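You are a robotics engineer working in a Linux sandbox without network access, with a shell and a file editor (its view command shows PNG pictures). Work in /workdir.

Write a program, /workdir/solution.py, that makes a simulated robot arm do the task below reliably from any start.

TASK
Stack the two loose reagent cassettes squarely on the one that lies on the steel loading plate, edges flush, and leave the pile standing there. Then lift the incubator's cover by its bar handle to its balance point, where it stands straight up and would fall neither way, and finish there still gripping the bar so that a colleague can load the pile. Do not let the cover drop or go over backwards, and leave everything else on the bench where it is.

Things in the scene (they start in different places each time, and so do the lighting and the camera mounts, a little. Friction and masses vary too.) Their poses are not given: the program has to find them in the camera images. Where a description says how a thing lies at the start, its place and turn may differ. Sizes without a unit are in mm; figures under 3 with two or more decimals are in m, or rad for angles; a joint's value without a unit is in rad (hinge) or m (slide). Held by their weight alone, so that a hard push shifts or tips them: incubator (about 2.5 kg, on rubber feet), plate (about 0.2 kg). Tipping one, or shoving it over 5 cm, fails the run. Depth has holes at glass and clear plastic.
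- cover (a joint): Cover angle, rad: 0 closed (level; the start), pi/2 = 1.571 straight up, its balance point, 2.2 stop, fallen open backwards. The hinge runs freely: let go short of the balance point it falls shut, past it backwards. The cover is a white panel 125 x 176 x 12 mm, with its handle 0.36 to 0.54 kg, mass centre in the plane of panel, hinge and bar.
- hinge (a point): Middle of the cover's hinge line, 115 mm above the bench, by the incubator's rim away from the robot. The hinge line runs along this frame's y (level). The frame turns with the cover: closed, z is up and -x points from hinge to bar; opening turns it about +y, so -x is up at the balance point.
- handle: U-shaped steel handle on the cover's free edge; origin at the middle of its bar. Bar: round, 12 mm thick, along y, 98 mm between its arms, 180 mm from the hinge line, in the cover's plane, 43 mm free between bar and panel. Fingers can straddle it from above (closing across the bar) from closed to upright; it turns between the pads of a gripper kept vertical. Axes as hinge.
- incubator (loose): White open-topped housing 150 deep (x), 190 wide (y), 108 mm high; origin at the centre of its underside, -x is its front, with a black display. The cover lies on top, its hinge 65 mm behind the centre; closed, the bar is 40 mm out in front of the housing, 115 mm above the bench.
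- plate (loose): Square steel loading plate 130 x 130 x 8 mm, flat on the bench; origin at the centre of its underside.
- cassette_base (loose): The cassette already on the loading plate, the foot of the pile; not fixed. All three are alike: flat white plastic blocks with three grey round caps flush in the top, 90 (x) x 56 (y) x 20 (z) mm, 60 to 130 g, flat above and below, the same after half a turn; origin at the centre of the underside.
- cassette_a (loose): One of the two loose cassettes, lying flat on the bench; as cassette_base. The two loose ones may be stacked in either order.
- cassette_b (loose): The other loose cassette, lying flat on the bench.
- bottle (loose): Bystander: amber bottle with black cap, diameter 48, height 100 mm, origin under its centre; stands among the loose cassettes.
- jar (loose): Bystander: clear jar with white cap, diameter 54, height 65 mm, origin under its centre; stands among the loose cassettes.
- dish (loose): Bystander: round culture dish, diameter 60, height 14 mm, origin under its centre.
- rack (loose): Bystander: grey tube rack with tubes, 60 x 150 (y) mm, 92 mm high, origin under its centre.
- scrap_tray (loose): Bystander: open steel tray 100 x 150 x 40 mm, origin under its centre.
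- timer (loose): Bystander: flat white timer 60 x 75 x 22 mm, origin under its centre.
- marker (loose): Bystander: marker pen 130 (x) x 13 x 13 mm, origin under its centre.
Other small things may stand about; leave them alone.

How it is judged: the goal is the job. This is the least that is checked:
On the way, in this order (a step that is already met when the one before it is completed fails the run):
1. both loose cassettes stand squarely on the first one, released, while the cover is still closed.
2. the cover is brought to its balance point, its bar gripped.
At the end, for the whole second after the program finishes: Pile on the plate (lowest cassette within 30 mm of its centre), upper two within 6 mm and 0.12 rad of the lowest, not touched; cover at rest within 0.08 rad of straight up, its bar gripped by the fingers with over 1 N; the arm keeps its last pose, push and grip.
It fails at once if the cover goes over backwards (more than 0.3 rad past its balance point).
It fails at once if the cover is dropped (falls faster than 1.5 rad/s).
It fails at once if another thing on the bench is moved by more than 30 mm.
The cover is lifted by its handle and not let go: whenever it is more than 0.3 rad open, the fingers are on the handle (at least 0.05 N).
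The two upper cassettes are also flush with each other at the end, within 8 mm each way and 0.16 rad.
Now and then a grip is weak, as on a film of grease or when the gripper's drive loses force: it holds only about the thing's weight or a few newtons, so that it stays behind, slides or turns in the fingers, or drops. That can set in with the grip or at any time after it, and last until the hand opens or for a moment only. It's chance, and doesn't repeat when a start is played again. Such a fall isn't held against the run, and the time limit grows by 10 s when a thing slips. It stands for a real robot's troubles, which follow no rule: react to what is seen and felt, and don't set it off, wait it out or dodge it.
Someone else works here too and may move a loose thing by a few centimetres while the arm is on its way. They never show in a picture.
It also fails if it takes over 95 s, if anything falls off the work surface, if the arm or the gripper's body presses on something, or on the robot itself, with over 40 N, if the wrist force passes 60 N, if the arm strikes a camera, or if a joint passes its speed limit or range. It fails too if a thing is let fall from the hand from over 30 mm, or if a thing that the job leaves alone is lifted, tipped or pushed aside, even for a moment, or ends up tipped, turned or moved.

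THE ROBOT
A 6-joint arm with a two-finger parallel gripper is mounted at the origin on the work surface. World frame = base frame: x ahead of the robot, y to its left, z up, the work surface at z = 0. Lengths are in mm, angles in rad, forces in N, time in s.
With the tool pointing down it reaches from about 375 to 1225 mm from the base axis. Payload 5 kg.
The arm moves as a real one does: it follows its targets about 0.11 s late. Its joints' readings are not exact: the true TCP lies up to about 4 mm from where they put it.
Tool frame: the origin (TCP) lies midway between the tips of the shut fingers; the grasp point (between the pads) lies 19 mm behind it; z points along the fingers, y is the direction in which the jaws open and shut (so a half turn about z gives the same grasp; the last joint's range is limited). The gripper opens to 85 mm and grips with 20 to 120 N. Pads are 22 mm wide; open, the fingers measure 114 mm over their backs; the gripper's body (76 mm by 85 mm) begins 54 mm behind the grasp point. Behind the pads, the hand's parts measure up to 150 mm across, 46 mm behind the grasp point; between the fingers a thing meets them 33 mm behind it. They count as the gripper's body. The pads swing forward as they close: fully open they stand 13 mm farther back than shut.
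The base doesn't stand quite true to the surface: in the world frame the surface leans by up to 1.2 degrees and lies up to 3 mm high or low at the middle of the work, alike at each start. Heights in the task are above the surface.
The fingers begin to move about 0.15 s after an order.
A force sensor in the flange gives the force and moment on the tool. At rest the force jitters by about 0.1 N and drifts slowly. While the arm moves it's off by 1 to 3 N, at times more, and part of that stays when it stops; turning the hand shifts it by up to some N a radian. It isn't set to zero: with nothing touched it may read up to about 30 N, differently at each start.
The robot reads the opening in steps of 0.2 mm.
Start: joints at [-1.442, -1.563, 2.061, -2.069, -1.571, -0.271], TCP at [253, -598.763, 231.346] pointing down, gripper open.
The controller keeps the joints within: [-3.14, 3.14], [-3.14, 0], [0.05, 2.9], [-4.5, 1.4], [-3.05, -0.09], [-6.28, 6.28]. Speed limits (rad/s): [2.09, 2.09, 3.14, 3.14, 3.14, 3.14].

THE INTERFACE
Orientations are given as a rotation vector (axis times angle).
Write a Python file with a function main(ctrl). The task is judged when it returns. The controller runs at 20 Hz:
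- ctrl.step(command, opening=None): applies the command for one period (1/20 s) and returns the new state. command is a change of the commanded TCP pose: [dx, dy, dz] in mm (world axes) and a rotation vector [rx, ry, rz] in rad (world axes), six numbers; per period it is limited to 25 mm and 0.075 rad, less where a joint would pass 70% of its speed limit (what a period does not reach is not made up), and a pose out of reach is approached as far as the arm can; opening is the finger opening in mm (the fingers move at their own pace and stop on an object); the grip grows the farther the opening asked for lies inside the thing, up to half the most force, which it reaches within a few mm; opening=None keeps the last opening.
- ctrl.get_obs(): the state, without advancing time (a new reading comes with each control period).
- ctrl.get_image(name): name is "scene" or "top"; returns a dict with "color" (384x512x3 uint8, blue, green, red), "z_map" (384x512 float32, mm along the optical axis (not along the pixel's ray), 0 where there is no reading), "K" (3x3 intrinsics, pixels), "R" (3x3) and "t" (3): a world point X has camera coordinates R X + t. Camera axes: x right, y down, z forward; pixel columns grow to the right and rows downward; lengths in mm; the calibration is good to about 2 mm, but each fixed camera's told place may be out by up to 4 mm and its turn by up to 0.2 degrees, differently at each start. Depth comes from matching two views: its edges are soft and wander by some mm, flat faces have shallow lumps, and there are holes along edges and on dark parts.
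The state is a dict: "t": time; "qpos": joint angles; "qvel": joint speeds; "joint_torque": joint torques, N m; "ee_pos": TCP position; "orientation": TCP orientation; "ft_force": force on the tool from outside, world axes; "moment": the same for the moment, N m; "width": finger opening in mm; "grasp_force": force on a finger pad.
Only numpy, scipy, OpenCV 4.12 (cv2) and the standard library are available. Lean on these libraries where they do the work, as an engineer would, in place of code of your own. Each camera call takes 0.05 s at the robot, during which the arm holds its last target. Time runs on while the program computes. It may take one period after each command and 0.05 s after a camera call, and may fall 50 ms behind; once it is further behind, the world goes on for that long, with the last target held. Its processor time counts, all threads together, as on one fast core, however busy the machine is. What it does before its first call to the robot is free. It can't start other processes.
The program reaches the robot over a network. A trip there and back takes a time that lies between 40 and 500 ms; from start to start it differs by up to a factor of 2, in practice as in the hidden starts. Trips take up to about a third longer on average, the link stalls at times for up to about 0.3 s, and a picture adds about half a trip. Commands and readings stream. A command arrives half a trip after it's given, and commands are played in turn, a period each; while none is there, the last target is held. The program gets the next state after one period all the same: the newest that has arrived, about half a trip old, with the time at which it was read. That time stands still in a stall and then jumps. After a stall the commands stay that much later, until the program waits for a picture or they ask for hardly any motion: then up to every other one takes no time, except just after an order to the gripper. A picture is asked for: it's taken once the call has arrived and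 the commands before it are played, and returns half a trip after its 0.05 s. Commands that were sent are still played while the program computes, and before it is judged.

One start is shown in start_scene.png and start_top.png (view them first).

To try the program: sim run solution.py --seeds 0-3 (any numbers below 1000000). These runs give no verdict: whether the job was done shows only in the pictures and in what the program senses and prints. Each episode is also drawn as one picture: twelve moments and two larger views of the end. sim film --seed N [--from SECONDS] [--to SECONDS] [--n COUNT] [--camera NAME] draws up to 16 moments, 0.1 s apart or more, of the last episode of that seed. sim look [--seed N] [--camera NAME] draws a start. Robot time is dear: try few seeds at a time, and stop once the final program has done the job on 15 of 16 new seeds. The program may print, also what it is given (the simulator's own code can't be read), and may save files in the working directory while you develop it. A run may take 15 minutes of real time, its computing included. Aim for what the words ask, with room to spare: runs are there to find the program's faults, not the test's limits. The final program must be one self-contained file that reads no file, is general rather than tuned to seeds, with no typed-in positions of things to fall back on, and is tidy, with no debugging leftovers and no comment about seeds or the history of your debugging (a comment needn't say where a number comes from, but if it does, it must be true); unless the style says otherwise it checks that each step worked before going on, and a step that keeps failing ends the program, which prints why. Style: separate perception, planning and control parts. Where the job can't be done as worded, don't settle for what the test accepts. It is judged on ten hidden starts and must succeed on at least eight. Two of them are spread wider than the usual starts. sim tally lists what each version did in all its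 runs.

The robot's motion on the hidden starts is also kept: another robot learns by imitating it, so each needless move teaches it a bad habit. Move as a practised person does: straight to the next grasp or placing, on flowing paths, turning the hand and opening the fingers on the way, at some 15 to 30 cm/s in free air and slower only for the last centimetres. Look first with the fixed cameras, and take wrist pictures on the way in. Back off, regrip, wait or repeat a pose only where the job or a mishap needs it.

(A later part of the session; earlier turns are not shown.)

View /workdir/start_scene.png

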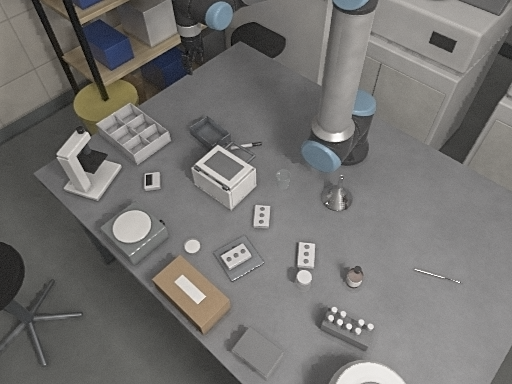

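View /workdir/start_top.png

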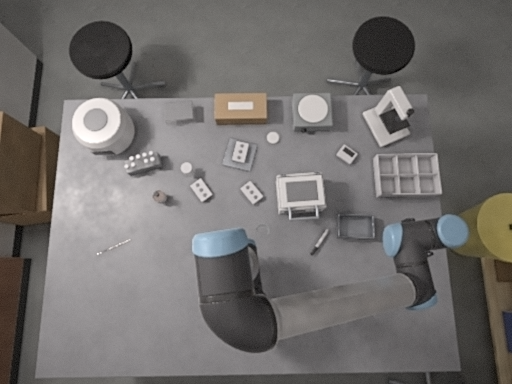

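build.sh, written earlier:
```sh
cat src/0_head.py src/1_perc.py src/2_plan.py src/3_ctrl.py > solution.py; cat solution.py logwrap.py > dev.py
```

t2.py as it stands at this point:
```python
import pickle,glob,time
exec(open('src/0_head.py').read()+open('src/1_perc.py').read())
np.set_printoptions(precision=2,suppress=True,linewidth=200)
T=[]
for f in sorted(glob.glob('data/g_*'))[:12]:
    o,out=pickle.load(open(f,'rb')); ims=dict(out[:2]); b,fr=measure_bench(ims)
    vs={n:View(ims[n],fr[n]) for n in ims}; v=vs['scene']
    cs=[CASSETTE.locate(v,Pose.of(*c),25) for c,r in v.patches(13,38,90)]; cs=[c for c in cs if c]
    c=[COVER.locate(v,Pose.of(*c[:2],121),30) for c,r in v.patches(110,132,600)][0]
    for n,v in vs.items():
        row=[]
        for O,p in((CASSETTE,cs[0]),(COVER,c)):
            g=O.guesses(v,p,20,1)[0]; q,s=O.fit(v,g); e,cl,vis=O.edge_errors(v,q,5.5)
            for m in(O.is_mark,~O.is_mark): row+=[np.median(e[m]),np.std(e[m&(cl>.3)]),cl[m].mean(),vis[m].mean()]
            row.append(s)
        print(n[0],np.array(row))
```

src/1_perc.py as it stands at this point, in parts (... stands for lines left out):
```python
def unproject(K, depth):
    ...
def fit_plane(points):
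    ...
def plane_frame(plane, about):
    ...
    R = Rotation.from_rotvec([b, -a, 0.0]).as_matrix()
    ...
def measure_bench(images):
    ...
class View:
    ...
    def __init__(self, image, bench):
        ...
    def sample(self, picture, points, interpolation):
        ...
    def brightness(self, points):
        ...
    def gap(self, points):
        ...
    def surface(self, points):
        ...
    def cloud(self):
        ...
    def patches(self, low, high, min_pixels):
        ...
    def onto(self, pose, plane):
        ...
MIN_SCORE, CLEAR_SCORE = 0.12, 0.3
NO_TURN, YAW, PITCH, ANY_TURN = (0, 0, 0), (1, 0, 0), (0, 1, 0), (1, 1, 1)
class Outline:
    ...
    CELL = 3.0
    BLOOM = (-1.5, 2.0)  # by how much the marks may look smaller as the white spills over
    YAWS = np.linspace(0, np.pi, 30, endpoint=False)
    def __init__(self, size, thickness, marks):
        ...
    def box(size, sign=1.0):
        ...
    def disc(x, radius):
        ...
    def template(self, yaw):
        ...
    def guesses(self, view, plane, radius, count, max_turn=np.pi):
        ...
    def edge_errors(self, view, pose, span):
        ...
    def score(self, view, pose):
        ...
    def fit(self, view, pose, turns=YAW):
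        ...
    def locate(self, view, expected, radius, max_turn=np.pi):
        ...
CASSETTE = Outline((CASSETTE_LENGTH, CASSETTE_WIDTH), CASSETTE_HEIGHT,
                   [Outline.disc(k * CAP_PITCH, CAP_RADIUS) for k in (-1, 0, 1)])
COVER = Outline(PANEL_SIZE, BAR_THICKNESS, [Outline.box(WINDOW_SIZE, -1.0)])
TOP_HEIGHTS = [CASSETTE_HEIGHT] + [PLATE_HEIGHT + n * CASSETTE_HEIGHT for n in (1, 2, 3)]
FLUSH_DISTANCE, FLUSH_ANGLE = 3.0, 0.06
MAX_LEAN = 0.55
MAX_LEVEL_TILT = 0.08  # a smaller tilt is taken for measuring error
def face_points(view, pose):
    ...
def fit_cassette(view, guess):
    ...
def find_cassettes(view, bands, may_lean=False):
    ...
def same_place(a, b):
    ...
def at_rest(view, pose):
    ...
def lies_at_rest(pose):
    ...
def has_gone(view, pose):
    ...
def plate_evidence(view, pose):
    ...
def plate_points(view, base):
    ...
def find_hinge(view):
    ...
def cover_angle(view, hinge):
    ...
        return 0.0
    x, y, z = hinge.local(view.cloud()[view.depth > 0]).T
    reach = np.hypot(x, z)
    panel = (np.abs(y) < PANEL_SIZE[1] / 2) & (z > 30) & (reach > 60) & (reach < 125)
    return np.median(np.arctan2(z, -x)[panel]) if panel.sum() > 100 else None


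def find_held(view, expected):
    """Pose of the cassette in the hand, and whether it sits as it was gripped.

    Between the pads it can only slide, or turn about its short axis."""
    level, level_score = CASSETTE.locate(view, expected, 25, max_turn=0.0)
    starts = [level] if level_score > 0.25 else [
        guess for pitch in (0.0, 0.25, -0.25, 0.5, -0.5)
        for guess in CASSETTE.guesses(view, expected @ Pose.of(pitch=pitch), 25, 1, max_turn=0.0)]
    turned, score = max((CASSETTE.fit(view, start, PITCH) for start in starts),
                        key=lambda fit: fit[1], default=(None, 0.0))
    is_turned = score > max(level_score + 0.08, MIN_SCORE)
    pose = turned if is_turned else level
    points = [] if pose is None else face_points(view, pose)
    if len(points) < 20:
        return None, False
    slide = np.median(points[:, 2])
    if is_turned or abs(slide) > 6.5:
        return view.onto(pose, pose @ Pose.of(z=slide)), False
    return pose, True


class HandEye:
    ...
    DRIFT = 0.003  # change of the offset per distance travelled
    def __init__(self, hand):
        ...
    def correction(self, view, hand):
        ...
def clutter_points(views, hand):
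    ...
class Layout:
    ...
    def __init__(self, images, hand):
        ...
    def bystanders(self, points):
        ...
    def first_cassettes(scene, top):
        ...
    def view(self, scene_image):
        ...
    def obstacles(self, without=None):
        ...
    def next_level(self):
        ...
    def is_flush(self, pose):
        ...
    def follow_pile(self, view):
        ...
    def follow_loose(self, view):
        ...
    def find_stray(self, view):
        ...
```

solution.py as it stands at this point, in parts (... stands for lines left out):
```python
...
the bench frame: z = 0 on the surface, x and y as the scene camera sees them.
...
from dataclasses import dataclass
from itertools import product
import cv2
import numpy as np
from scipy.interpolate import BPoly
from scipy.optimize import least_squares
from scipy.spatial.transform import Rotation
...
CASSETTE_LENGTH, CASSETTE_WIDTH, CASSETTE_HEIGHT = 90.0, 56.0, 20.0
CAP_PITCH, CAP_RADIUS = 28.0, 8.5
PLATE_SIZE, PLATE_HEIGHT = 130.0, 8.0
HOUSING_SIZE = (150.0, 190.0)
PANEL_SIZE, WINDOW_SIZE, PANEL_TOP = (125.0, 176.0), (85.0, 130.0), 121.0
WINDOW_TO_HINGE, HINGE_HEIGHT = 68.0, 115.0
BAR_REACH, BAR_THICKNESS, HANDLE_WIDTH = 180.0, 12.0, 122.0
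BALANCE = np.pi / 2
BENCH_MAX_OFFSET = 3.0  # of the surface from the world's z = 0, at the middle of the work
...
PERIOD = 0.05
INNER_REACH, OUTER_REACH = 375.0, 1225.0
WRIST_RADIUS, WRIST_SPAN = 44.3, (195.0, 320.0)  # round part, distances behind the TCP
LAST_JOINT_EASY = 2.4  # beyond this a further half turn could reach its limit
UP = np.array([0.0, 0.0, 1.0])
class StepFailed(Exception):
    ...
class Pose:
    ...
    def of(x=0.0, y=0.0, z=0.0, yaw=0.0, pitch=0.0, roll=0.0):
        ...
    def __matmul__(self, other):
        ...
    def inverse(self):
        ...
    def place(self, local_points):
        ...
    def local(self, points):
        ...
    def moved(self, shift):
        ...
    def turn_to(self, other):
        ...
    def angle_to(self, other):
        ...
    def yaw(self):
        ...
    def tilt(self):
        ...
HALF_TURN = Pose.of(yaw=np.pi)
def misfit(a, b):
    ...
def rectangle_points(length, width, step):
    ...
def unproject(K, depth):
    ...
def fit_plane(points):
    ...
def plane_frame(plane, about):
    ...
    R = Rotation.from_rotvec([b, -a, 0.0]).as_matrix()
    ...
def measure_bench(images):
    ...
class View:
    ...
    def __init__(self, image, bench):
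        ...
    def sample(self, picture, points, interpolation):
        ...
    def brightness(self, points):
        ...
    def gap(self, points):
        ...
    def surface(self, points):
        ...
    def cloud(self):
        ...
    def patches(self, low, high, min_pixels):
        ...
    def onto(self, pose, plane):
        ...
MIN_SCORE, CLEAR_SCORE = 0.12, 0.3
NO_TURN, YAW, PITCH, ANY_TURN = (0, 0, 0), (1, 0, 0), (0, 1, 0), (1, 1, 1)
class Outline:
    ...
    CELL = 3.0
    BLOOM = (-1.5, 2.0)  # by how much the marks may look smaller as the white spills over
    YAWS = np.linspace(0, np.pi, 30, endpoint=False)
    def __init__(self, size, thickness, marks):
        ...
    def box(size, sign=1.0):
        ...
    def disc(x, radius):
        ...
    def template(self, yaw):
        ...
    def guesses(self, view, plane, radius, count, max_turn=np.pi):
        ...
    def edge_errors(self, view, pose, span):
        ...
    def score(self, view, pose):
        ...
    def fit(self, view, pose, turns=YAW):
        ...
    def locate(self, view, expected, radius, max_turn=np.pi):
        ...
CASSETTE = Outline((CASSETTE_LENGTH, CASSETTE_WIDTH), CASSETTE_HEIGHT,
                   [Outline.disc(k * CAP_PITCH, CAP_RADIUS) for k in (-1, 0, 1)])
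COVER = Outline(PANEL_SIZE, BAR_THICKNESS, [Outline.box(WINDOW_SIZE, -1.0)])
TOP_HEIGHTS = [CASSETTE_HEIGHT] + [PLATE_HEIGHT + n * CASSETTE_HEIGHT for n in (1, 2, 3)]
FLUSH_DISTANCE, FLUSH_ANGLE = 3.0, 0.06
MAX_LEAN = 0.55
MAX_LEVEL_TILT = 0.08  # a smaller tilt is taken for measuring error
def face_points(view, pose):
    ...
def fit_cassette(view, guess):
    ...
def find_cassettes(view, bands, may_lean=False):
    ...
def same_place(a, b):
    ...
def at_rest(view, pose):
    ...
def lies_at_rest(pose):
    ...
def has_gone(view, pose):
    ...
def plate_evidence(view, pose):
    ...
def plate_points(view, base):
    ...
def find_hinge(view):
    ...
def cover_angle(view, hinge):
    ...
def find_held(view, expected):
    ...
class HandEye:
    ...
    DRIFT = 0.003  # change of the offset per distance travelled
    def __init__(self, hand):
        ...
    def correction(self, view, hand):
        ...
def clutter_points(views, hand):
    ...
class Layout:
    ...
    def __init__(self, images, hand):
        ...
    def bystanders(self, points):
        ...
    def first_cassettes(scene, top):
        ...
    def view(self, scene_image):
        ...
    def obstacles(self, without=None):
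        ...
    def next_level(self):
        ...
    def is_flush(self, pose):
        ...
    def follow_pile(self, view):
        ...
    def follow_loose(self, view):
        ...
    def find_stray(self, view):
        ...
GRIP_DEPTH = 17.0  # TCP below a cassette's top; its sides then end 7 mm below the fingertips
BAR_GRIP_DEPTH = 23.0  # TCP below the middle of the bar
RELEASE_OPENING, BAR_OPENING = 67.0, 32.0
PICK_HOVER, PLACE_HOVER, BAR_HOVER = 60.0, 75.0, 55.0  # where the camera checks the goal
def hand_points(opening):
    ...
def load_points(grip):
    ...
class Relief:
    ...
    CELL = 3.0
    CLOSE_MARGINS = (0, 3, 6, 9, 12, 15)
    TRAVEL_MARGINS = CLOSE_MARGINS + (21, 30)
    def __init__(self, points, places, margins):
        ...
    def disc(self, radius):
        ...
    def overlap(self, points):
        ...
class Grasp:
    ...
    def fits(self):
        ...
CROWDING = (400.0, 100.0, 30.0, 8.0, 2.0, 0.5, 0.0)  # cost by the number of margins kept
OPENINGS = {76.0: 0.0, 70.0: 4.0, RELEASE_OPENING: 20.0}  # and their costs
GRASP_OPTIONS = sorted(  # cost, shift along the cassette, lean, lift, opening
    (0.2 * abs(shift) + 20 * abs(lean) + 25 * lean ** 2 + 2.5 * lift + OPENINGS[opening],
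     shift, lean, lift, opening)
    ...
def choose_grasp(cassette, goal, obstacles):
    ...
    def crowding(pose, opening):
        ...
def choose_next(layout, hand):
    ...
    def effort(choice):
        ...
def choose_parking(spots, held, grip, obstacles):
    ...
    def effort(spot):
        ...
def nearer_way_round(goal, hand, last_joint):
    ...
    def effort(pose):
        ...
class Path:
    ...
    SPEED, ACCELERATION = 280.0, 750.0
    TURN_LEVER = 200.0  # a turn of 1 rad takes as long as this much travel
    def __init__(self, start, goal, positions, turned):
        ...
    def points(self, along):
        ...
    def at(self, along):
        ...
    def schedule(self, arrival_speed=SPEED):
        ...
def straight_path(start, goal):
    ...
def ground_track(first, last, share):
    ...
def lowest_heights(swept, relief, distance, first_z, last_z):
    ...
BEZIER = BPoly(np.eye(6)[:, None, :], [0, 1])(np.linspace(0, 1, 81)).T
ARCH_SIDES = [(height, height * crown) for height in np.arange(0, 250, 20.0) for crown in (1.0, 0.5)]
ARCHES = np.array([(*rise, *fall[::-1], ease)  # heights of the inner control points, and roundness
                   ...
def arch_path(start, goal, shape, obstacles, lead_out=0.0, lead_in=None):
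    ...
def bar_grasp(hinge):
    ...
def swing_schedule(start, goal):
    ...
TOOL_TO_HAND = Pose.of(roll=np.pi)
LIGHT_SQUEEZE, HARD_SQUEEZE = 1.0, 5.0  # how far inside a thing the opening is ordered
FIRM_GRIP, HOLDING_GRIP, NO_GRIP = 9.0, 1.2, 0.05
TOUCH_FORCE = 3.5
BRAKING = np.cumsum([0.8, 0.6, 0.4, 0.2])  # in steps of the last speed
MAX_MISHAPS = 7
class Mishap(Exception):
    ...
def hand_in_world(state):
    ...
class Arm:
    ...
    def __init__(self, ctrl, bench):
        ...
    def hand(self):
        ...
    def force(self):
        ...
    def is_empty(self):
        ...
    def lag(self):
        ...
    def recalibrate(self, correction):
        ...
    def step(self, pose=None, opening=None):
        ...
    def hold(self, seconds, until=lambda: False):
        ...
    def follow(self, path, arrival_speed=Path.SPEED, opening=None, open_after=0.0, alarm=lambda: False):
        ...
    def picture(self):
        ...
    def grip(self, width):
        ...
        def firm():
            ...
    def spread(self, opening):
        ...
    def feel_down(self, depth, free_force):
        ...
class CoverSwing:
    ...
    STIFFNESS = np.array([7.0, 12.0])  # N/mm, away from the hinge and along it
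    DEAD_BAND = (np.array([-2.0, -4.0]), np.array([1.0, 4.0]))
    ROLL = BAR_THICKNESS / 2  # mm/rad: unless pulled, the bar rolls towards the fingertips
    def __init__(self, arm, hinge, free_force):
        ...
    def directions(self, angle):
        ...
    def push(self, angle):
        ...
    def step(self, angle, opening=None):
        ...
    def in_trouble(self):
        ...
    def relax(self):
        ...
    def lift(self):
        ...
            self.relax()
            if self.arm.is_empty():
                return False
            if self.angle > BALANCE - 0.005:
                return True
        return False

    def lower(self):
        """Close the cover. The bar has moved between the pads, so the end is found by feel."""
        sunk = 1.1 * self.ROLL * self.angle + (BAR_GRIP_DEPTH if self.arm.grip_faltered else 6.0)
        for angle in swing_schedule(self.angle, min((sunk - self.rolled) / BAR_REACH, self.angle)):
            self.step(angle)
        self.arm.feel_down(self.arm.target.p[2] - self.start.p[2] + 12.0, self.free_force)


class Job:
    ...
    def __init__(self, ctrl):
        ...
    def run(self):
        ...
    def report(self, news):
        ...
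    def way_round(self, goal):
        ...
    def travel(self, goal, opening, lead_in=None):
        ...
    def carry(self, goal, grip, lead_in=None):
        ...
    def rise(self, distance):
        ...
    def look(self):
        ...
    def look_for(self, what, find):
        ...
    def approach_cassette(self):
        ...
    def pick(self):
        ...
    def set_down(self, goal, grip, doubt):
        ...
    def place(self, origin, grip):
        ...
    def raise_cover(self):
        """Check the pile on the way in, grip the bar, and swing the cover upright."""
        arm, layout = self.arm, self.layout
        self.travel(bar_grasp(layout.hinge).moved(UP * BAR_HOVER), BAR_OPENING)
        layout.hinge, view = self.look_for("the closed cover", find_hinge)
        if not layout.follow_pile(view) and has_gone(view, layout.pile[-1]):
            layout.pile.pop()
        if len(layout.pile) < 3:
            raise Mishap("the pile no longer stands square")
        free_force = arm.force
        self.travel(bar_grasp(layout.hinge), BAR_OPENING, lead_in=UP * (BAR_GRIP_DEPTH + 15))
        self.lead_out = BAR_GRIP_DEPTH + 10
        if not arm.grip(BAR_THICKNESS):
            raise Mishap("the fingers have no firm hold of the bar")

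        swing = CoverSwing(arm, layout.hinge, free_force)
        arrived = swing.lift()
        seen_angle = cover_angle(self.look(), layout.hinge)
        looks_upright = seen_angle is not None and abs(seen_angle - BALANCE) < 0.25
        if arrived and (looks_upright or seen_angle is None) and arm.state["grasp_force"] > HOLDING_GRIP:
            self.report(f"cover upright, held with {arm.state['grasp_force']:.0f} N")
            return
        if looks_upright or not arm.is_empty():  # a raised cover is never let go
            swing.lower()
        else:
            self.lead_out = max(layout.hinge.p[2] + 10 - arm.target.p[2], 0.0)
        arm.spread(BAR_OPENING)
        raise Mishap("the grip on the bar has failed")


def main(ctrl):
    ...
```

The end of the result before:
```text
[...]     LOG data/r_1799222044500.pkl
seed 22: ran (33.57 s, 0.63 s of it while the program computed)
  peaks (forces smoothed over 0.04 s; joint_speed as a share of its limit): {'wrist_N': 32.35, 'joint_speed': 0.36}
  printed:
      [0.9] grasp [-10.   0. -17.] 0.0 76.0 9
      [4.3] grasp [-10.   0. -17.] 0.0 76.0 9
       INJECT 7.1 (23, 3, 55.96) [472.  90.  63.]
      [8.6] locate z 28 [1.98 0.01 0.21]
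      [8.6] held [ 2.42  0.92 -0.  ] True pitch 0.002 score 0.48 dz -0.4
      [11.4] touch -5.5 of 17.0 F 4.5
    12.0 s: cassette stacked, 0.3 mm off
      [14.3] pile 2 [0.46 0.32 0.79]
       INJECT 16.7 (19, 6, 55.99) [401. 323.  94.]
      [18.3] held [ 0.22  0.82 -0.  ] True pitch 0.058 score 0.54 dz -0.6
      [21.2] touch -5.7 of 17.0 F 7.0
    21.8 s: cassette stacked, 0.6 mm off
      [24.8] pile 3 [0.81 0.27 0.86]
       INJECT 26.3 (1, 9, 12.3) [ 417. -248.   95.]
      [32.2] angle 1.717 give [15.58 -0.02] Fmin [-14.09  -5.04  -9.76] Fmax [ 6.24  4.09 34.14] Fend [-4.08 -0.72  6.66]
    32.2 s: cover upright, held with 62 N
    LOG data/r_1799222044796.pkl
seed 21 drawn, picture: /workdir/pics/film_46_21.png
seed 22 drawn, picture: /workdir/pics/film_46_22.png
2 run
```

```bash
cd /workdir; python3 - <<'E'
s=open('src/1_perc.py').read()
s=s.replace('''def find_held''','''def housing_slide(before, after, hinge):
    """How far the housing has slid from front to back between two pictures; 0 if unclear."""
    step, reach = 1.5, 24
    side = np.copysign(HOUSING_SIZE[1] / 2, hinge.local(before.camera.p)[1])
    x, z = np.meshgrid(np.arange(-HOUSING_SIZE[0] - 40, 60, step), np.arange(15 - HINGE_HEIGHT, -15, 3.0))
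    wall = hinge.place(np.dstack([x, np.full_like(x, side), z]))
    old, new = (cv2.Sobel(np.log(view.brightness(wall).clip(10)), -1, 1, 0) for view in (before, after))
    likeness = cv2.matchTemplate(new, old[:, reach:-reach], cv2.TM_CCOEFF_NORMED)[0]
    return (likeness.argmax() - reach) * step if likeness.max() > 0.4 else 0.0


def find_held''')
open('src/1_perc.py','w').write(s)
E
sh build.sh; cat > t9.py <<'E'
import pickle,glob
import solution
from solution import *
mt=cv2.matchTemplate; last=[0]
def m(*a): r=mt(*a); last[0]=r.max(); return r
cv2.matchTemplate=m; T=[]
for f in sorted(glob.glob('data/r_*'))[1:]:
    L=pickle.load(open(f,'rb')); I=[e for e in L if e[0]=='img']
    if I[-1][3]['width']>13: continue
    b,fr=measure_bench({e[1]:e[2] for e in I[:2]}); A,B=(View(e[2],fr['scene']) for e in I[-2:]); h=find_hinge(A)
    s=housing_slide(A,B,h); sc=last[0]; a=cover_angle(B,h@Pose.of(s))
    print(f[-10:],'yaw %.2f'%h.yaw,s,round(float(sc),2),a and round(a,2))
E
python3 t9.py
```

```text
370009.pkl yaw -0.21 4.5 0.92 1.62
370182.pkl yaw 0.08 1.5 0.79 1.65
472498.pkl yaw -0.23 0.0 0.86 1.64
472500.pkl yaw -0.43 0.0 0.98 1.61
472565.pkl yaw -0.18 0.0 0.97 1.65
472597.pkl yaw -0.54 0.0 0.92 None
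919415.pkl yaw 0.28 -6.0 0.45 1.67
919467.pkl yaw -0.30 -1.5 0.73 1.64
919655.pkl yaw -0.28 0.0 0.53 1.64
919818.pkl yaw 0.01 -1.5 0.75 1.65
506984.pkl yaw -0.19 0.0 0.88 1.64
507026.pkl yaw -0.24 0.0 0.74 1.65
507397.pkl yaw -0.63 0.0 0.94 None
507509.pkl yaw -0.11 0.0 0.91 1.63
732457.pkl yaw 0.04 0.0 0.5 1.62
732562.pkl yaw -0.71 0.0 0.64 None
862656.pkl yaw 0.10 0.0 0.5 1.63
862985.pkl yaw -0.14 0.0 0.85 1.66
044500.pkl yaw -0.02 0.0 0.87 1.64
044796.pkl yaw -0.25 18.0 0.85 1.53
```

```bash
cd /workdir; python3 - <<'E'
s=open('src/1_perc.py').read()
s=s.replace('''    return (likeness.argmax() - reach) * step if likeness.max() > 0.4 else 0.0''','''    clear = likeness.max() > max(likeness[reach], 0.2) + 0.3
    return (likeness.argmax() - reach) * step if clear else 0.0''')
open('src/1_perc.py','w').write(s)
s=open('src/3_ctrl.py').read()
s=s.replace('''    def lower(self)''','''    def follow_hinge(self, slide):
        """Bring the bar over a hinge that has slid from front to back."""
        start = self.start
        for share in np.sin(np.linspace(0, np.pi / 2, 6 + int(abs(slide) / 2))) ** 2:
            self.start = start.moved(self.axes[:, 0] * slide * share)
            self.step(self.angle)
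        self.relax()

    def lower(self)''')
s=s.replace('''        seen_angle = cover_angle(self.look(), layout.hinge)
''','''        before, view = view, self.look()
        seen_angle = cover_angle(view, layout.hinge)
        slide = housing_slide(before, view, layout.hinge)
        if abs(slide) > 4.0 and not arm.is_empty():
            self.report(f"the incubator has slid by {slide:.0f} mm")
            swing.follow_hinge(slide)
''').replace("abs(seen_angle - BALANCE) < 0.25","abs(seen_angle - BALANCE) < 0.35")
open('src/3_ctrl.py','w').write(s)
E
sh build.sh; python3 t9.py | awk '{printf "%s ",$4}'; echo; cat dev.py inject.py > inj.py; cat >> inj.py <<'E'
def PLAN(rng, k, want):
    if want < 20 and not hasattr(PLAN, 'done'):
        PLAN.done = 1; return (1, 9, 12.3)
def _run(s):
    s.layout.pile *= 3; s.layout.follow_pile = lambda v: True
    for _ in range(2):
        try: return s.raise_cover()
        except Mishap as m: s.report(m)
Job.run = _run
E
sim run inj.py --seeds 22; sed -n '/^# Planning/,$p' solution.py
```

```text
4.5 0.0 0.0 0.0 0.0 0.0 0.0 0.0 0.0 0.0 0.0 0.0 0.0 0.0 0.0 0.0 0.0 0.0 0.0 18.0 
seed 22: ran (9.87 s, 0.62 s of it while the program computed)
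  peaks (forces smoothed over 0.04 s; joint_speed as a share of its limit): {'wrist_N': 13.56, 'joint_speed': 0.28}
  printed:
       INJECT 5.0 (1, 9, 12.3) [ 418. -248.   95.]
      [8.5] angle 1.634 give [2.4 0. ] Fmin [-11.61  -2.81  -6.24] Fmax [8.94 1.37 8.86] Fend [-3.65 -1.99  0.27]
    8.5 s: cover upright, held with 58 N
    LOG data/r_1799222136492.pkl
seed 22 drawn, picture: /workdir/pics/film_47_22.png
1 run
# Planning
# ======================================================================================
# Hand poses have their origin at the TCP, y along the jaws and z up towards the wrist.

GRIP_DEPTH = 17.0  # TCP below a cassette's top; its sides then end 7 mm below the fingertips
BAR_GRIP_DEPTH = 23.0  # TCP below the middle of the bar
RELEASE_OPENING, BAR_OPENING = 67.0, 32.0
PICK_HOVER, PLACE_HOVER, BAR_HOVER = 60.0, 75.0, 55.0  # where the camera checks the goal


def hand_points(opening):
    """Points on the undersides of the fingers, their links, the gripper's body and the wrist."""
    tips = 57.0 - np.sqrt(57.0 ** 2 - (opening / 2 - 6.0) ** 2)  # the pads swing back as they open
    tip, link = rectangle_points(22.0, 14.5, 6.0), rectangle_points(30.0, 30.0, 7.0)
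    parts = [rectangle_points(76.0, 85.0, 9.0) + [0, 0, 73], rectangle_points(38.0, 70.0, 9.0) + [0, 0, 52]]
    parts += [Outline.disc(0.0, WRIST_RADIUS)[0] + UP * height for height in (110, 160, 210, 260)]
    for side in (-1.0, 1.0):
        parts += [tip + [0, side * (opening / 2 + 7.25), tips],
                  tip + [0, side * (opening / 2 + 15.0), tips + 30],
                  link + [0, side * (opening / 2 + 17.5), tips + 44],
                  link + [0, side * 55.0, 70], link + [0, side * 55.0, 100]]
    return np.vstack(parts)


def load_points(grip):
    """Points on the underside of a cassette that the hand holds at `grip`."""
    return grip.place(rectangle_points(CASSETTE_LENGTH, CASSETTE_WIDTH, 8.0) - UP * CASSETTE_HEIGHT)


class Relief:
    """Height map of the obstacles around some places, grown by a series of margins."""
    CELL = 3.0
    CLOSE_MARGINS = (0, 3, 6, 9, 12, 15)
    TRAVEL_MARGINS = CLOSE_MARGINS + (21, 30)

    def __init__(self, points, places, margins):
        places = np.array(places)[:, :2]
        self.corner = places.min(0) - 190
        shape = ((places.max(0) + 190 - self.corner) / self.CELL).astype(int)
        cells = np.rint((points[:, :2] - self.corner) / self.CELL).astype(int)
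        inside = ((cells >= 0) & (cells < shape)).all(1)
        heights = np.full(shape, -100, np.float32)
        np.maximum.at(heights, tuple(cells[inside].T), points[inside, 2].astype(np.float32))
        heights = cv2.morphologyEx(heights, cv2.MORPH_CLOSE, np.ones((3, 3)))
        self.grown = np.array([cv2.dilate(heights, self.disc(margin)) + min(margin, 20) for margin in margins])

    def disc(self, radius):
        return cv2.getStructuringElement(cv2.MORPH_ELLIPSE, (2 * round(radius / self.CELL) + 1,) * 2)

    def overlap(self, points):
        """For each margin, how far (..., n, 3) points must rise to keep it."""
        cells = np.rint((points[..., :2] - self.corner) / self.CELL).astype(int)
        cells = cells.clip(0, np.array(self.grown.shape[1:]) - 1)
        return (self.grown[:, cells[..., 0], cells[..., 1]] - points[..., 2]).max(-1)


@dataclass(frozen=True)
class Grasp:
    """How to take a cassette: the hand's pose in the cassette's frame, and the opening."""
    hand: Pose
    opening: float
    half_turn: bool  # whether the cassette goes onto the pile the other way round
    cost: float

    @property
    def fits(self):
        return self.cost < CROWDING[0] + 50


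CROWDING = (400.0, 100.0, 30.0, 8.0, 2.0, 0.5, 0.0)  # cost by the number of margins kept
OPENINGS = {76.0: 0.0, 70.0: 4.0, RELEASE_OPENING: 20.0}  # and their costs
GRASP_OPTIONS = sorted(  # cost, shift along the cassette, lean, lift, opening
    (0.2 * abs(shift) + 20 * abs(lean) + 25 * lean ** 2 + 2.5 * lift + OPENINGS[opening],
     shift, lean, lift, opening)
    for shift, lean, lift, opening in product(
        (0, -10, 10, -20, 20, -28, 28), (0, -0.2, 0.2, -0.4, 0.4, -0.55, 0.55), (0, 4), OPENINGS))


def choose_grasp(cassette, goal, obstacles):
    """The plainest grasp that leaves room for the hand at the cassette and at its goal.

    Next to other things the hand shifts along the cassette, leans away, or opens less."""
    relief = Relief(obstacles, [cassette.p, goal.p], Relief.CLOSE_MARGINS)
    shapes = {opening: hand_points(opening) for opening in (*OPENINGS, CASSETTE_WIDTH)}
    ends = [(goal, False), (goal @ HALF_TURN, True)]
    turn_costs = [3 * cassette.angle_to(end) for end, _ in ends]

    def crowding(pose, opening):
        overlap = relief.overlap(pose.place(shapes[opening]))
        return CROWDING[np.sum(overlap <= 0)] + 10 * max(overlap[0], 0.0)

    best = None
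    for cost, shift, lean, lift, opening in GRASP_OPTIONS:
        if best is not None and cost + min(turn_costs) >= best.cost:
            break
        hand = Pose.of(shift, z=lift - GRIP_DEPTH + 9 * abs(lean), pitch=lean)
        if (cassette @ hand).tilt > MAX_LEAN + 0.05:
            continue
        lowest = (cassette @ hand).place(shapes[CASSETTE_WIDTH])[:, 2].min()
        hand = hand.moved(UP * max(5.0 - lowest, 0.0))
        cost += crowding(cassette @ hand, opening)
        for (end, half_turn), turn_cost in zip(ends, turn_costs):
            total = cost + turn_cost + crowding(end @ hand, RELEASE_OPENING)
            if best is None or total < best.cost:
                best = Grasp(hand, opening, half_turn, total)
    return best


def choose_next(layout, hand):
    """The cassette to take next and its grasp: the highest, else the freer, else the handier."""
    goal = layout.next_level()

    def effort(choice):
        cassette, grasp = choice
        detour = np.linalg.norm(cassette.p - hand.p) - np.linalg.norm(cassette.p - goal.p)
        return -round(cassette.p[2] / 4), grasp.cost > CROWDING[1], detour

    return min(((cassette, choose_grasp(cassette, goal, layout.obstacles(without=cassette)))
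                for cassette in layout.loose), key=effort)


def choose_parking(spots, held, grip, obstacles):
    """Of the places that cassettes were taken from, the one with most room to put one back."""
    relief = Relief(obstacles, [spot.p for spot in spots], Relief.CLOSE_MARGINS)
    shape = np.vstack([hand_points(RELEASE_OPENING), load_points(grip)])

    def effort(spot):
        overlap = relief.overlap((spot @ grip.inverse()).place(shape))
        return CROWDING[np.sum(overlap <= 0)] + 3 * held.angle_to(spot)

    return min(spots + [spot @ HALF_TURN for spot in spots], key=effort)


def nearer_way_round(goal, hand, last_joint):
    """The goal or its half turn, whichever the wrist reaches with less turning."""
    swing = np.arctan2(goal.p[1], goal.p[0]) - np.arctan2(hand.p[1], hand.p[0])

    def effort(pose):
        turn = hand.turn_to(pose)[2]
        return abs(turn) + 3 * max(abs(last_joint + swing - turn) - LAST_JOINT_EASY, 0.0)

    return min((goal, goal @ HALF_TURN), key=effort)


class Path:
    """A line of positions with one turn of the hand spread over it, and its timing."""
    SPEED, ACCELERATION = 280.0, 750.0
    TURN_LEVER = 200.0  # a turn of 1 rad takes as long as this much travel

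    def __init__(self, start, goal, positions, turned):
        self.start, self.turn = start, start.turn_to(goal)
        course = np.c_[positions, turned * np.linalg.norm(self.turn) * self.TURN_LEVER]
        lengths = np.linalg.norm(np.diff(course, axis=0), axis=1)
        self.along = np.r_[0.0, np.cumsum(lengths + 1e-6)]
        self.positions, self.turned, self.length = positions, turned, self.along[-1]

    def points(self, along):
        return np.stack([np.interp(along, self.along, axis) for axis in self.positions.T], -1)

    def at(self, along):
        turn = Rotation.from_rotvec(self.turn * np.interp(along, self.along, self.turned))
        return Pose(self.points(along), turn.as_matrix() @ self.start.R)

    def schedule(self, arrival_speed=SPEED):
        """Distance along the path for each period: gentle in bends and at both ends."""
        length = self.length
        along, step = np.linspace(0, length, int(length / 2) + 5, retstep=True)
        bend = np.linalg.norm(np.gradient(np.gradient(self.points(along), step, axis=0), step, axis=0), axis=1)
        limit = np.minimum(self.SPEED, np.sqrt(1.5 * self.ACCELERATION / bend.clip(1e-6, 0.2)))
        limit = np.minimum(limit, arrival_speed + 7.0 * (length - along))
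        limit[[0, -1]] = 0.0
        gain = 2 * self.ACCELERATION * np.abs(along - along[:, None])
        speed = np.sqrt((limit ** 2 + gain).min(1))
        times = np.r_[0.0, np.cumsum(2 * step / (speed[1:] + speed[:-1]))]
        ticks = np.interp(np.arange(-2, times[-1] / PERIOD + 4) * PERIOD, times, along)
        return np.convolve(ticks, np.ones(4) / 4, "valid")


def straight_path(start, goal):
    return Path(start, goal, np.array([start.p, goal.p]), np.array([0.0, 1.0]))


def ground_track(first, last, share):
    """A straight line seen from above, bowed outwards where it would come too near the base."""
    line = first[:2] + np.outer(share, (last - first)[:2])
    radius, bow = np.linalg.norm(line, axis=1), 4 * share * (1 - share)
    lacking = (min(INNER_REACH + 40, radius[0], radius[-1]) - radius)[1:-1] / bow[1:-1]
    return line + np.outer(bow * max(lacking.max(), 0.0), line[radius.argmin()] / radius.min())


def lowest_heights(swept, relief, distance, first_z, last_z):
    """How high a shape must be at each distance along its track to clear everything."""
    overlap, remaining = relief.overlap(swept), distance[-1] - distance
    # Near its ends a path cannot keep more margin than the ends themselves have.
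    margin = np.minimum(np.sum(overlap[:, 0] <= first_z) + distance // 14,
                        np.sum(overlap[:, -1] <= last_z) + remaining // 14) - 1
    over_obstacles = overlap[margin.clip(0, len(overlap) - 1).astype(int), np.arange(len(distance))]
    over_flat_things = np.minimum.reduce(
        [30.0 - swept[..., 2].min(1), first_z + 2 * distance, last_z + 2 * remaining])
    return np.maximum(over_obstacles, over_flat_things)


BEZIER = BPoly(np.eye(6)[:, None, :], [0, 1])(np.linspace(0, 1, 81)).T
ARCH_SIDES = [(height, height * crown) for height in np.arange(0, 250, 20.0) for crown in (1.0, 0.5)]
ARCHES = np.array([(*rise, *fall[::-1], ease)  # heights of the inner control points, and roundness
                   for rise, fall, ease in product(ARCH_SIDES, ARCH_SIDES, (0.35, 0.15, 0.0))])


def arch_path(start, goal, shape, obstacles, lead_out=0.0, lead_in=None):
    """The shortest smooth arch that carries `shape` (points in the hand's frame) over the obstacles.

    It first rises straight by `lead_out`, and at last comes down the vector `lead_in`."""
    first, last = start.p + UP * lead_out, goal.p if lead_in is None else goal.p + lead_in
    share, turn = np.linspace(0, 1, 61), start.turn_to(goal)
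    track = ground_track(first, last, share)
    axes = Rotation.from_rotvec(np.outer(share, turn)).as_matrix() @ start.R
    swept = shape @ axes.transpose(0, 2, 1) + np.c_[track, 0 * share][:, None]
    extent = np.linalg.norm(track[-1] - track[0]) + 60 * np.linalg.norm(turn)
    relief = Relief(obstacles, track, Relief.TRAVEL_MARGINS)
    needed = lowest_heights(swept, relief, share * extent, first[2], last[2])

    ease, rounding = ARCHES[:, 4:], min(0.15 * extent, 30.0)
    progress = (ease * [0, 0, 1, -1, 0, 0] + [0, 0, 0, 1, 1, 1]) @ BEZIER
    lifts = ARCHES[:, :4] + rounding * np.repeat([lead_out > 0, True], 2)
    heights = (np.pad(lifts, ((0, 0), (1, 1))) + np.repeat([first[2], last[2]], 3)) @ BEZIER
    intrusion = (np.interp(progress, share, needed) - heights)[:, 4:-4].max(1).clip(0)
    length = np.hypot(np.diff(progress) * extent, np.diff(heights)).sum(1)
    best = np.argmin(length + 100 * intrusion - 0.15 * extent * ease[:, 0])
    x, y = (np.interp(progress[best], share, axis) for axis in track.T)
    return Path(start, goal, np.vstack([start.p, np.c_[x, y, heights[best]], goal.p]),
                np.r_[0.0, progress[best], 1.0])


def bar_grasp(hinge):
    return hinge @ Pose.of(-BAR_REACH, z=-BAR_GRIP_DEPTH, yaw=np.pi / 2)


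def swing_schedule(start, goal):
    """Cover angles for each period of an even swing with soft ends."""
    speed, ramp = 0.7, 0.7
    duration = abs(goal - start) / speed + ramp
    times = np.arange(PERIOD / 2, duration, PERIOD)
    rate = np.sin(np.minimum(np.minimum(times, duration - times) / ramp, 1.0) * np.pi / 2) ** 2
    return start + (goal - start) * np.cumsum(rate) / rate.sum()


# ======================================================================================
# Control
# ======================================================================================

TOOL_TO_HAND = Pose.of(roll=np.pi)
LIGHT_SQUEEZE, HARD_SQUEEZE = 1.0, 5.0  # how far inside a thing the opening is ordered
FIRM_GRIP, HOLDING_GRIP, NO_GRIP = 9.0, 1.2, 0.05
TOUCH_FORCE = 3.5
BRAKING = np.cumsum([0.8, 0.6, 0.4, 0.2])  # in steps of the last speed
MAX_MISHAPS = 7


class Mishap(Exception):
    """A step went wrong and can be tried again."""


def hand_in_world(state):
    axes = Rotation.from_rotvec(state["orientation"]).as_matrix()
    return Pose(np.asarray(state["ee_pos"]), axes) @ TOOL_TO_HAND


class Arm:
    """Plays motions given in the bench frame and keeps the newest state."""

    def __init__(self, ctrl, bench):
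        self.ctrl, self.bench, self.offset = ctrl, bench, np.zeros(3)
        self.state = ctrl.get_obs()
        self.target, self.opening = self.hand, self.state["width"]
        self.load_width = None  # of the thing in the hand
        self.grip_faltered = False

    @property
    def hand(self):
        return (self.bench.inverse() @ hand_in_world(self.state)).moved(self.offset)

    @property
    def force(self):
        return self.state["ft_force"] @ self.bench.R

    def is_empty(self):
        return self.state["grasp_force"] < NO_GRIP

    def lag(self):
        """How far the hand is from its target, a turn counted at a lever of 100 mm."""
        hand = self.hand
        return np.linalg.norm(hand.p - self.target.p) + 100 * hand.angle_to(self.target)

    def recalibrate(self, correction):
        self.offset = self.offset + correction
        self.target = self.target.moved(correction)

    def step(self, pose=None, opening=None):
        """One period towards a pose. A grip that is felt to weaken is tightened."""
        pose = pose or self.target
        if opening is not None and opening > self.opening:
            self.load_width = None
        if self.load_width and self.state["grasp_force"] < FIRM_GRIP:
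            self.grip_faltered, opening = True, self.load_width - HARD_SQUEEZE
< truncated lines 315-355 >
...rwise the fingers are open again."""
        def firm():
            return self.state["grasp_force"] > FIRM_GRIP + 2 and abs(self.state["width"] - width) < 2.0

        wide, goal = self.opening, width - LIGHT_SQUEEZE
        for _ in range(2):
            while self.opening > goal:
                pace = np.clip(0.45 * (self.opening - width), 1.5, 6.0)  # slower near the thing
                self.step(opening=max(self.opening - pace, goal))
            self.hold(1.5, lambda: firm() or self.state["width"] < width + 0.3)
            if self.hold(0.4, firm):
                self.load_width, self.grip_faltered = width, False
                return True
            missed = self.is_empty()
            self.spread(wide)
            if missed:
                break
        return False

    def spread(self, opening):
        self.step(opening=opening)
        if not self.hold(1.5, lambda: self.state["width"] > opening - 3.0):
            raise StepFailed("the fingers do not open")

    def feel_down(self, depth, free_force):
        """Sink until the load rests on something, by `depth` at most.

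        Readings come late, so the target stays close to the last one: that bounds the push."""
        floor, lead = self.target.p[2] - depth, min(0.5 + 0.1 * depth, 1.2)
        for _ in range(round((2.0 + depth / 2.0) / PERIOD)):
            if self.force[2] - free_force[2] > TOUCH_FORCE or self.hand.p[2] < floor + 0.3:
                return
            lowest = max(floor, self.hand.p[2] - lead, self.target.p[2] - lead / 3)
            self.step(self.target.moved(UP * min(lowest - self.target.p[2], 0.0)))


class CoverSwing:
    """Swings the gripped bar about the hinge, giving way where the hinge pushes back."""
    STIFFNESS = np.array([7.0, 12.0])  # N/mm, away from the hinge and along it
    DEAD_BAND = (np.array([-2.0, -4.0]), np.array([1.0, 4.0]))
    ROLL = BAR_THICKNESS / 2  # mm/rad: unless pulled, the bar rolls towards the fingertips

    def __init__(self, arm, hinge, free_force):
        self.arm, self.axes, self.free_force, self.start = arm, hinge.R, free_force, arm.target
        self.angle, self.rolled, self.give = 0.0, 0.0, np.zeros(2)
        self.sent = [(self.start.p, self.angle, self.give)]

    def directions(self, angle):
        return np.array([[-np.cos(angle), 0.0, np.sin(angle)], [0.0, 1.0, 0.0]]) @ self.axes.T

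    def push(self, angle):
        return self.directions(angle) @ (self.arm.force - self.free_force)

    def step(self, angle, opening=None):
        # The reading is old: correct the command that it answers to, not the newest one.
        hand = self.arm.hand.p
        _, angle_then, give_then = min(self.sent[:-26:-1], key=lambda sent: np.linalg.norm(sent[0] - hand))
        push = self.push(angle_then)
        wanted = give_then + (push - push.clip(*self.DEAD_BAND)) / self.STIFFNESS
        wanted = wanted.clip(-BAR_GRIP_DEPTH, BAR_GRIP_DEPTH)
        self.give = self.give + (0.3 * (wanted - self.give)).clip(-0.6, 0.6)
        self.rolled += np.interp(push[0], [-4.0, 0.0], [0.0, self.ROLL]) * max(angle - self.angle, 0.0)
        self.angle = angle
        arc = BAR_REACH * (self.directions(angle)[0] - self.directions(0.0)[0])
        self.arm.step(self.start.moved(arc + self.give @ self.directions(angle) + UP * self.rolled), opening)
        self.sent.append((self.arm.target.p, angle, self.give))

    def in_trouble(self):
        return self.arm.is_empty() or np.linalg.norm(self.arm.force - self.free_force) > 21.0

    def relax(self):
        """Stay at this angle until the readings have caught up and the strain has gone."""
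        for _ in range(round(2.5 / PERIOD)):
            if self.arm.lag() < 2.0 and np.abs(self.push(self.angle)).max() < 8.0:
                return
            self.step(self.angle)

    def lift(self):
        """Swing up to the balance point, pausing if the strain grows. False if the bar is lost."""
        for _ in range(6):
            for angle in swing_schedule(self.angle, BALANCE):
                if self.in_trouble():
                    for braking in np.minimum(self.angle + (angle - self.angle) * BRAKING, BALANCE):
                        self.step(braking)
                    break
                # The grip stays light while the bar must turn in it, and tightens as it arrives.
                tight = min(self.arm.opening, BAR_THICKNESS - HARD_SQUEEZE / 2)
                self.step(angle, tight if angle > BALANCE - 0.05 else None)
            self.relax()
            if self.arm.is_empty():
                return False
            if self.angle > BALANCE - 0.005:
                return True
        return False

    def follow_hinge(self, slide):
        """Bring the bar over a hinge that has slid from front to back."""
        start = self.start
        for share in np.sin(np.linspace(0, np.pi / 2, 6 + int(abs(slide) / 2))) ** 2:
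            self.start = start.moved(self.axes[:, 0] * slide * share)
            self.step(self.angle)
        self.relax()

    def lower(self):
        """Close the cover. The bar has moved between the pads, so the end is found by feel."""
        sunk = 1.1 * self.ROLL * self.angle + (BAR_GRIP_DEPTH if self.arm.grip_faltered else 6.0)
        for angle in swing_schedule(self.angle, min((sunk - self.rolled) / BAR_REACH, self.angle)):
            self.step(angle)
        self.arm.feel_down(self.arm.target.p[2] - self.start.p[2] + 12.0, self.free_force)


class Job:
    """The steps of the job, each checked before the next begins."""

    def __init__(self, ctrl):
        images = {name: ctrl.get_image(name) for name in ("top", "scene")}
        self.layout = Layout(images, hand_in_world(ctrl.get_obs()))
        self.arm = Arm(ctrl, self.layout.bench)
        self.arm.recalibrate(self.layout.scene_error)
        self.hand_eye = HandEye(self.arm.target)
        self.lead_out = 0.0  # how far the hand must rise before it is clear of what it let go
        self.vacated = []  # places on the bench that cassettes were taken from

    def run(self):
        for _ in range(MAX_MISHAPS):
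            try:
                while len(self.layout.pile) < 3:
                    self.place(*self.pick())
                self.raise_cover()
                return
            except Mishap as mishap:
                self.report(mishap)
        raise StepFailed(f"{MAX_MISHAPS} mishaps in one job")

    def report(self, news):
        print(f"{self.arm.state['t']:.1f} s: {news}")

    # ---- Moving and looking

    def way_round(self, goal):
        return nearer_way_round(goal, self.arm.target, self.arm.state["qpos"][5])

    def travel(self, goal, opening, lead_in=None):
        """Take the empty hand to a goal, slowly at last if it has a lead-in."""
        arm = self.arm
        shape = np.vstack([hand_points(arm.opening), hand_points(opening)])
        path = arch_path(arm.target, self.way_round(goal), shape, self.layout.obstacles(),
                         self.lead_out, lead_in)
        arm.follow(path, Path.SPEED if lead_in is None else 45.0, opening, open_after=2 * self.lead_out)
        self.lead_out = 0.0

    def carry(self, goal, grip, lead_in=None):
        """Bring the held cassette to a goal, watching that it stays in the hand."""
        arm = self.arm
        shape = np.vstack([hand_points(CASSETTE_WIDTH), load_points(grip)])
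        path = arch_path(arm.target, goal @ grip.inverse(), shape, self.layout.obstacles(),
                         min(self.lead_out, 5.0), lead_in)
        self.lead_out = 0.0
        if not arm.follow(path, Path.SPEED if lead_in is None else 12.0, alarm=arm.is_empty):
            raise Mishap("the cassette has slipped out of the hand")

    def rise(self, distance):
        if distance > 1.0:
            self.arm.follow(straight_path(self.arm.target, self.arm.target.moved(UP * distance)))
        self.lead_out = 0.0

    def look(self):
        """Take a picture; it also tells where the hand and the loose cassettes now are."""
        view = self.layout.view(self.arm.picture())
        self.arm.recalibrate(self.hand_eye.correction(view, self.arm.hand))
        self.layout.follow_loose(view)
        return view

    def look_for(self, what, find):
        """Look until `find` succeeds, lifting the hand out of the way if it does not."""
        for lift in (0.0, 70.0, 110.0):
            self.rise(lift)
            view = self.look()
            found = find(view)
            if found:
                return found, view
            self.report(f"{what} is out of sight")
        raise StepFailed(f"{what} is not to be found")

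    # ---- The pile

    def approach_cassette(self):
        """Go to a loose cassette, finding any lost one first. Returns its pose as seen from there."""
        arm, layout = self.arm, self.layout
        if len(layout.pile) + len(layout.loose) < 3:
            arm.step(opening=max(arm.opening, RELEASE_OPENING))
            self.rise(max(PICK_HOVER - arm.target.p[2], PICK_HOVER * (self.lead_out > 0)))
            layout.loose.append(self.look_for("the lost cassette", layout.find_stray)[0])
        cassette, grasp = choose_next(layout, arm.target)
        self.travel((cassette @ grasp.hand).moved(UP * PICK_HOVER), grasp.opening)
        layout.loose.remove(cassette)
        return self.look_for("the cassette", lambda view: (
            CASSETTE.locate(view, cassette, 60, max_turn=0.9)[0] or layout.find_stray(view)))

    def pick(self):
        """Take a loose cassette. Returns where it lay and how it sits in the hand."""
        arm, layout = self.arm, self.layout
        cassette, view = self.approach_cassette()
        levels = len(layout.pile)
        layout.follow_pile(view)
        if len(layout.pile) < levels:
            layout.loose.append(cassette)
            raise Mishap("the pile no longer stands square")
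        grasp = choose_grasp(cassette, layout.next_level(), layout.obstacles())
        if not grasp.fits:
            raise StepFailed("there is no room for the fingers beside the cassette")
        self.travel(cassette @ grasp.hand, grasp.opening, lead_in=cassette.R[:, 2] * (GRIP_DEPTH + 12))
        self.lead_out = GRIP_DEPTH
        if np.isclose(cassette.p[2], CASSETTE_HEIGHT):
            self.vacated.append(cassette)
        if not arm.grip(CASSETTE_WIDTH):
            raise Mishap("the fingers have no firm hold of the cassette")
        # The closing pads centre the cassette between them; otherwise it stays as it lay.
        seen = arm.hand.inverse() @ (cassette @ HALF_TURN if grasp.half_turn else cassette)
        return cassette, seen.moved([0.0, -seen.p[1], 0.0])

    def set_down(self, goal, grip, doubt):
        """Lower the held cassette to its goal, by feel for the last `doubt` mm, and let go.

        Returns a picture taken as the fingers open."""
        arm = self.arm
        free_force = arm.force
        self.carry(goal.moved(UP * doubt), grip, lead_in=UP * 15.0)
        arm.feel_down(2 * doubt + 3.0, free_force)
        arm.step(opening=RELEASE_OPENING)
        arm.hold(0.25)
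        view = self.look()
        if arm.state["width"] < RELEASE_OPENING - 3.0:
            arm.spread(RELEASE_OPENING)
        self.lead_out = GRIP_DEPTH
        return view

    def place(self, origin, grip):
        """Put the held cassette on the pile and check that it is flush."""
        arm, layout = self.arm, self.layout
        levels = len(layout.pile)
        self.carry(layout.next_level().moved(UP * PLACE_HOVER), grip)

        # Pile and cassette are measured in one picture, so the camera's errors cancel.
        _, view = self.look_for("the pile", lambda view: arm.is_empty() or layout.follow_pile(view))
        if arm.is_empty():
            raise Mishap("the cassette has slipped out of the hand")
        held, as_gripped = find_held(view, arm.hand @ grip)
        if held is None or len(layout.pile) < levels:
            spot = choose_parking(self.vacated, arm.hand @ grip, grip, layout.obstacles())
            self.set_down(spot, grip, doubt=20.0 if held is None else 7.0)
            layout.loose.append(spot)
            raise Mishap("the cassette is askew in the hand" if held is None else "the pile has shifted")
        certain = as_gripped and lies_at_rest(origin) and not arm.grip_faltered
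        goal = layout.next_level()
        view = self.set_down(goal, arm.hand.inverse() @ held, doubt=0.6 if certain else 7.0)

        placed, _ = CASSETTE.locate(view, goal, 25, max_turn=0.2)
        if placed is None:
            self.rise(PLACE_HOVER + 30.0)
            placed, _ = CASSETTE.locate(self.look(), goal, 30, max_turn=0.5)
        if placed is None:
            raise Mishap("the cassette has not stayed on the pile")
        distance, angle = misfit(placed, goal)
        if not layout.is_flush(placed):
            layout.loose.append(placed)
            raise Mishap(f"the cassette lies {distance:.1f} mm and {angle:.2f} rad off")
        layout.pile.append(goal)
        self.report(f"cassette stacked, {distance:.1f} mm off")

    # ---- The cover

    def raise_cover(self):
        """Check the pile on the way in, grip the bar, and swing the cover upright."""
        arm, layout = self.arm, self.layout
        self.travel(bar_grasp(layout.hinge).moved(UP * BAR_HOVER), BAR_OPENING)
        layout.hinge, view = self.look_for("the closed cover", find_hinge)
        if not layout.follow_pile(view) and has_gone(view, layout.pile[-1]):
            layout.pile.pop()
        if len(layout.pile) < 3:
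            raise Mishap("the pile no longer stands square")
        free_force = arm.force
        self.travel(bar_grasp(layout.hinge), BAR_OPENING, lead_in=UP * (BAR_GRIP_DEPTH + 15))
        self.lead_out = BAR_GRIP_DEPTH + 10
        if not arm.grip(BAR_THICKNESS):
            raise Mishap("the fingers have no firm hold of the bar")

        swing = CoverSwing(arm, layout.hinge, free_force)
        arrived = swing.lift()
        before, view = view, self.look()
        seen_angle = cover_angle(view, layout.hinge)
        slide = housing_slide(before, view, layout.hinge)
        if abs(slide) > 4.0 and not arm.is_empty():
            self.report(f"the incubator has slid by {slide:.0f} mm")
            swing.follow_hinge(slide)
        looks_upright = seen_angle is not None and abs(seen_angle - BALANCE) < 0.35
        if arrived and (looks_upright or seen_angle is None) and arm.state["grasp_force"] > HOLDING_GRIP:
            self.report(f"cover upright, held with {arm.state['grasp_force']:.0f} N")
            return
        if looks_upright or not arm.is_empty():  # a raised cover is never let go
            swing.lower()
        else:
            self.lead_out = max(layout.hinge.p[2] + 10 - arm.target.p[2], 0.0)
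        arm.spread(BAR_OPENING)
        raise Mishap("the grip on the bar has failed")


def main(ctrl):
    try:
        Job(ctrl).run()
    except StepFailed as reason:
        print(f"Stopped: {reason}.")
```

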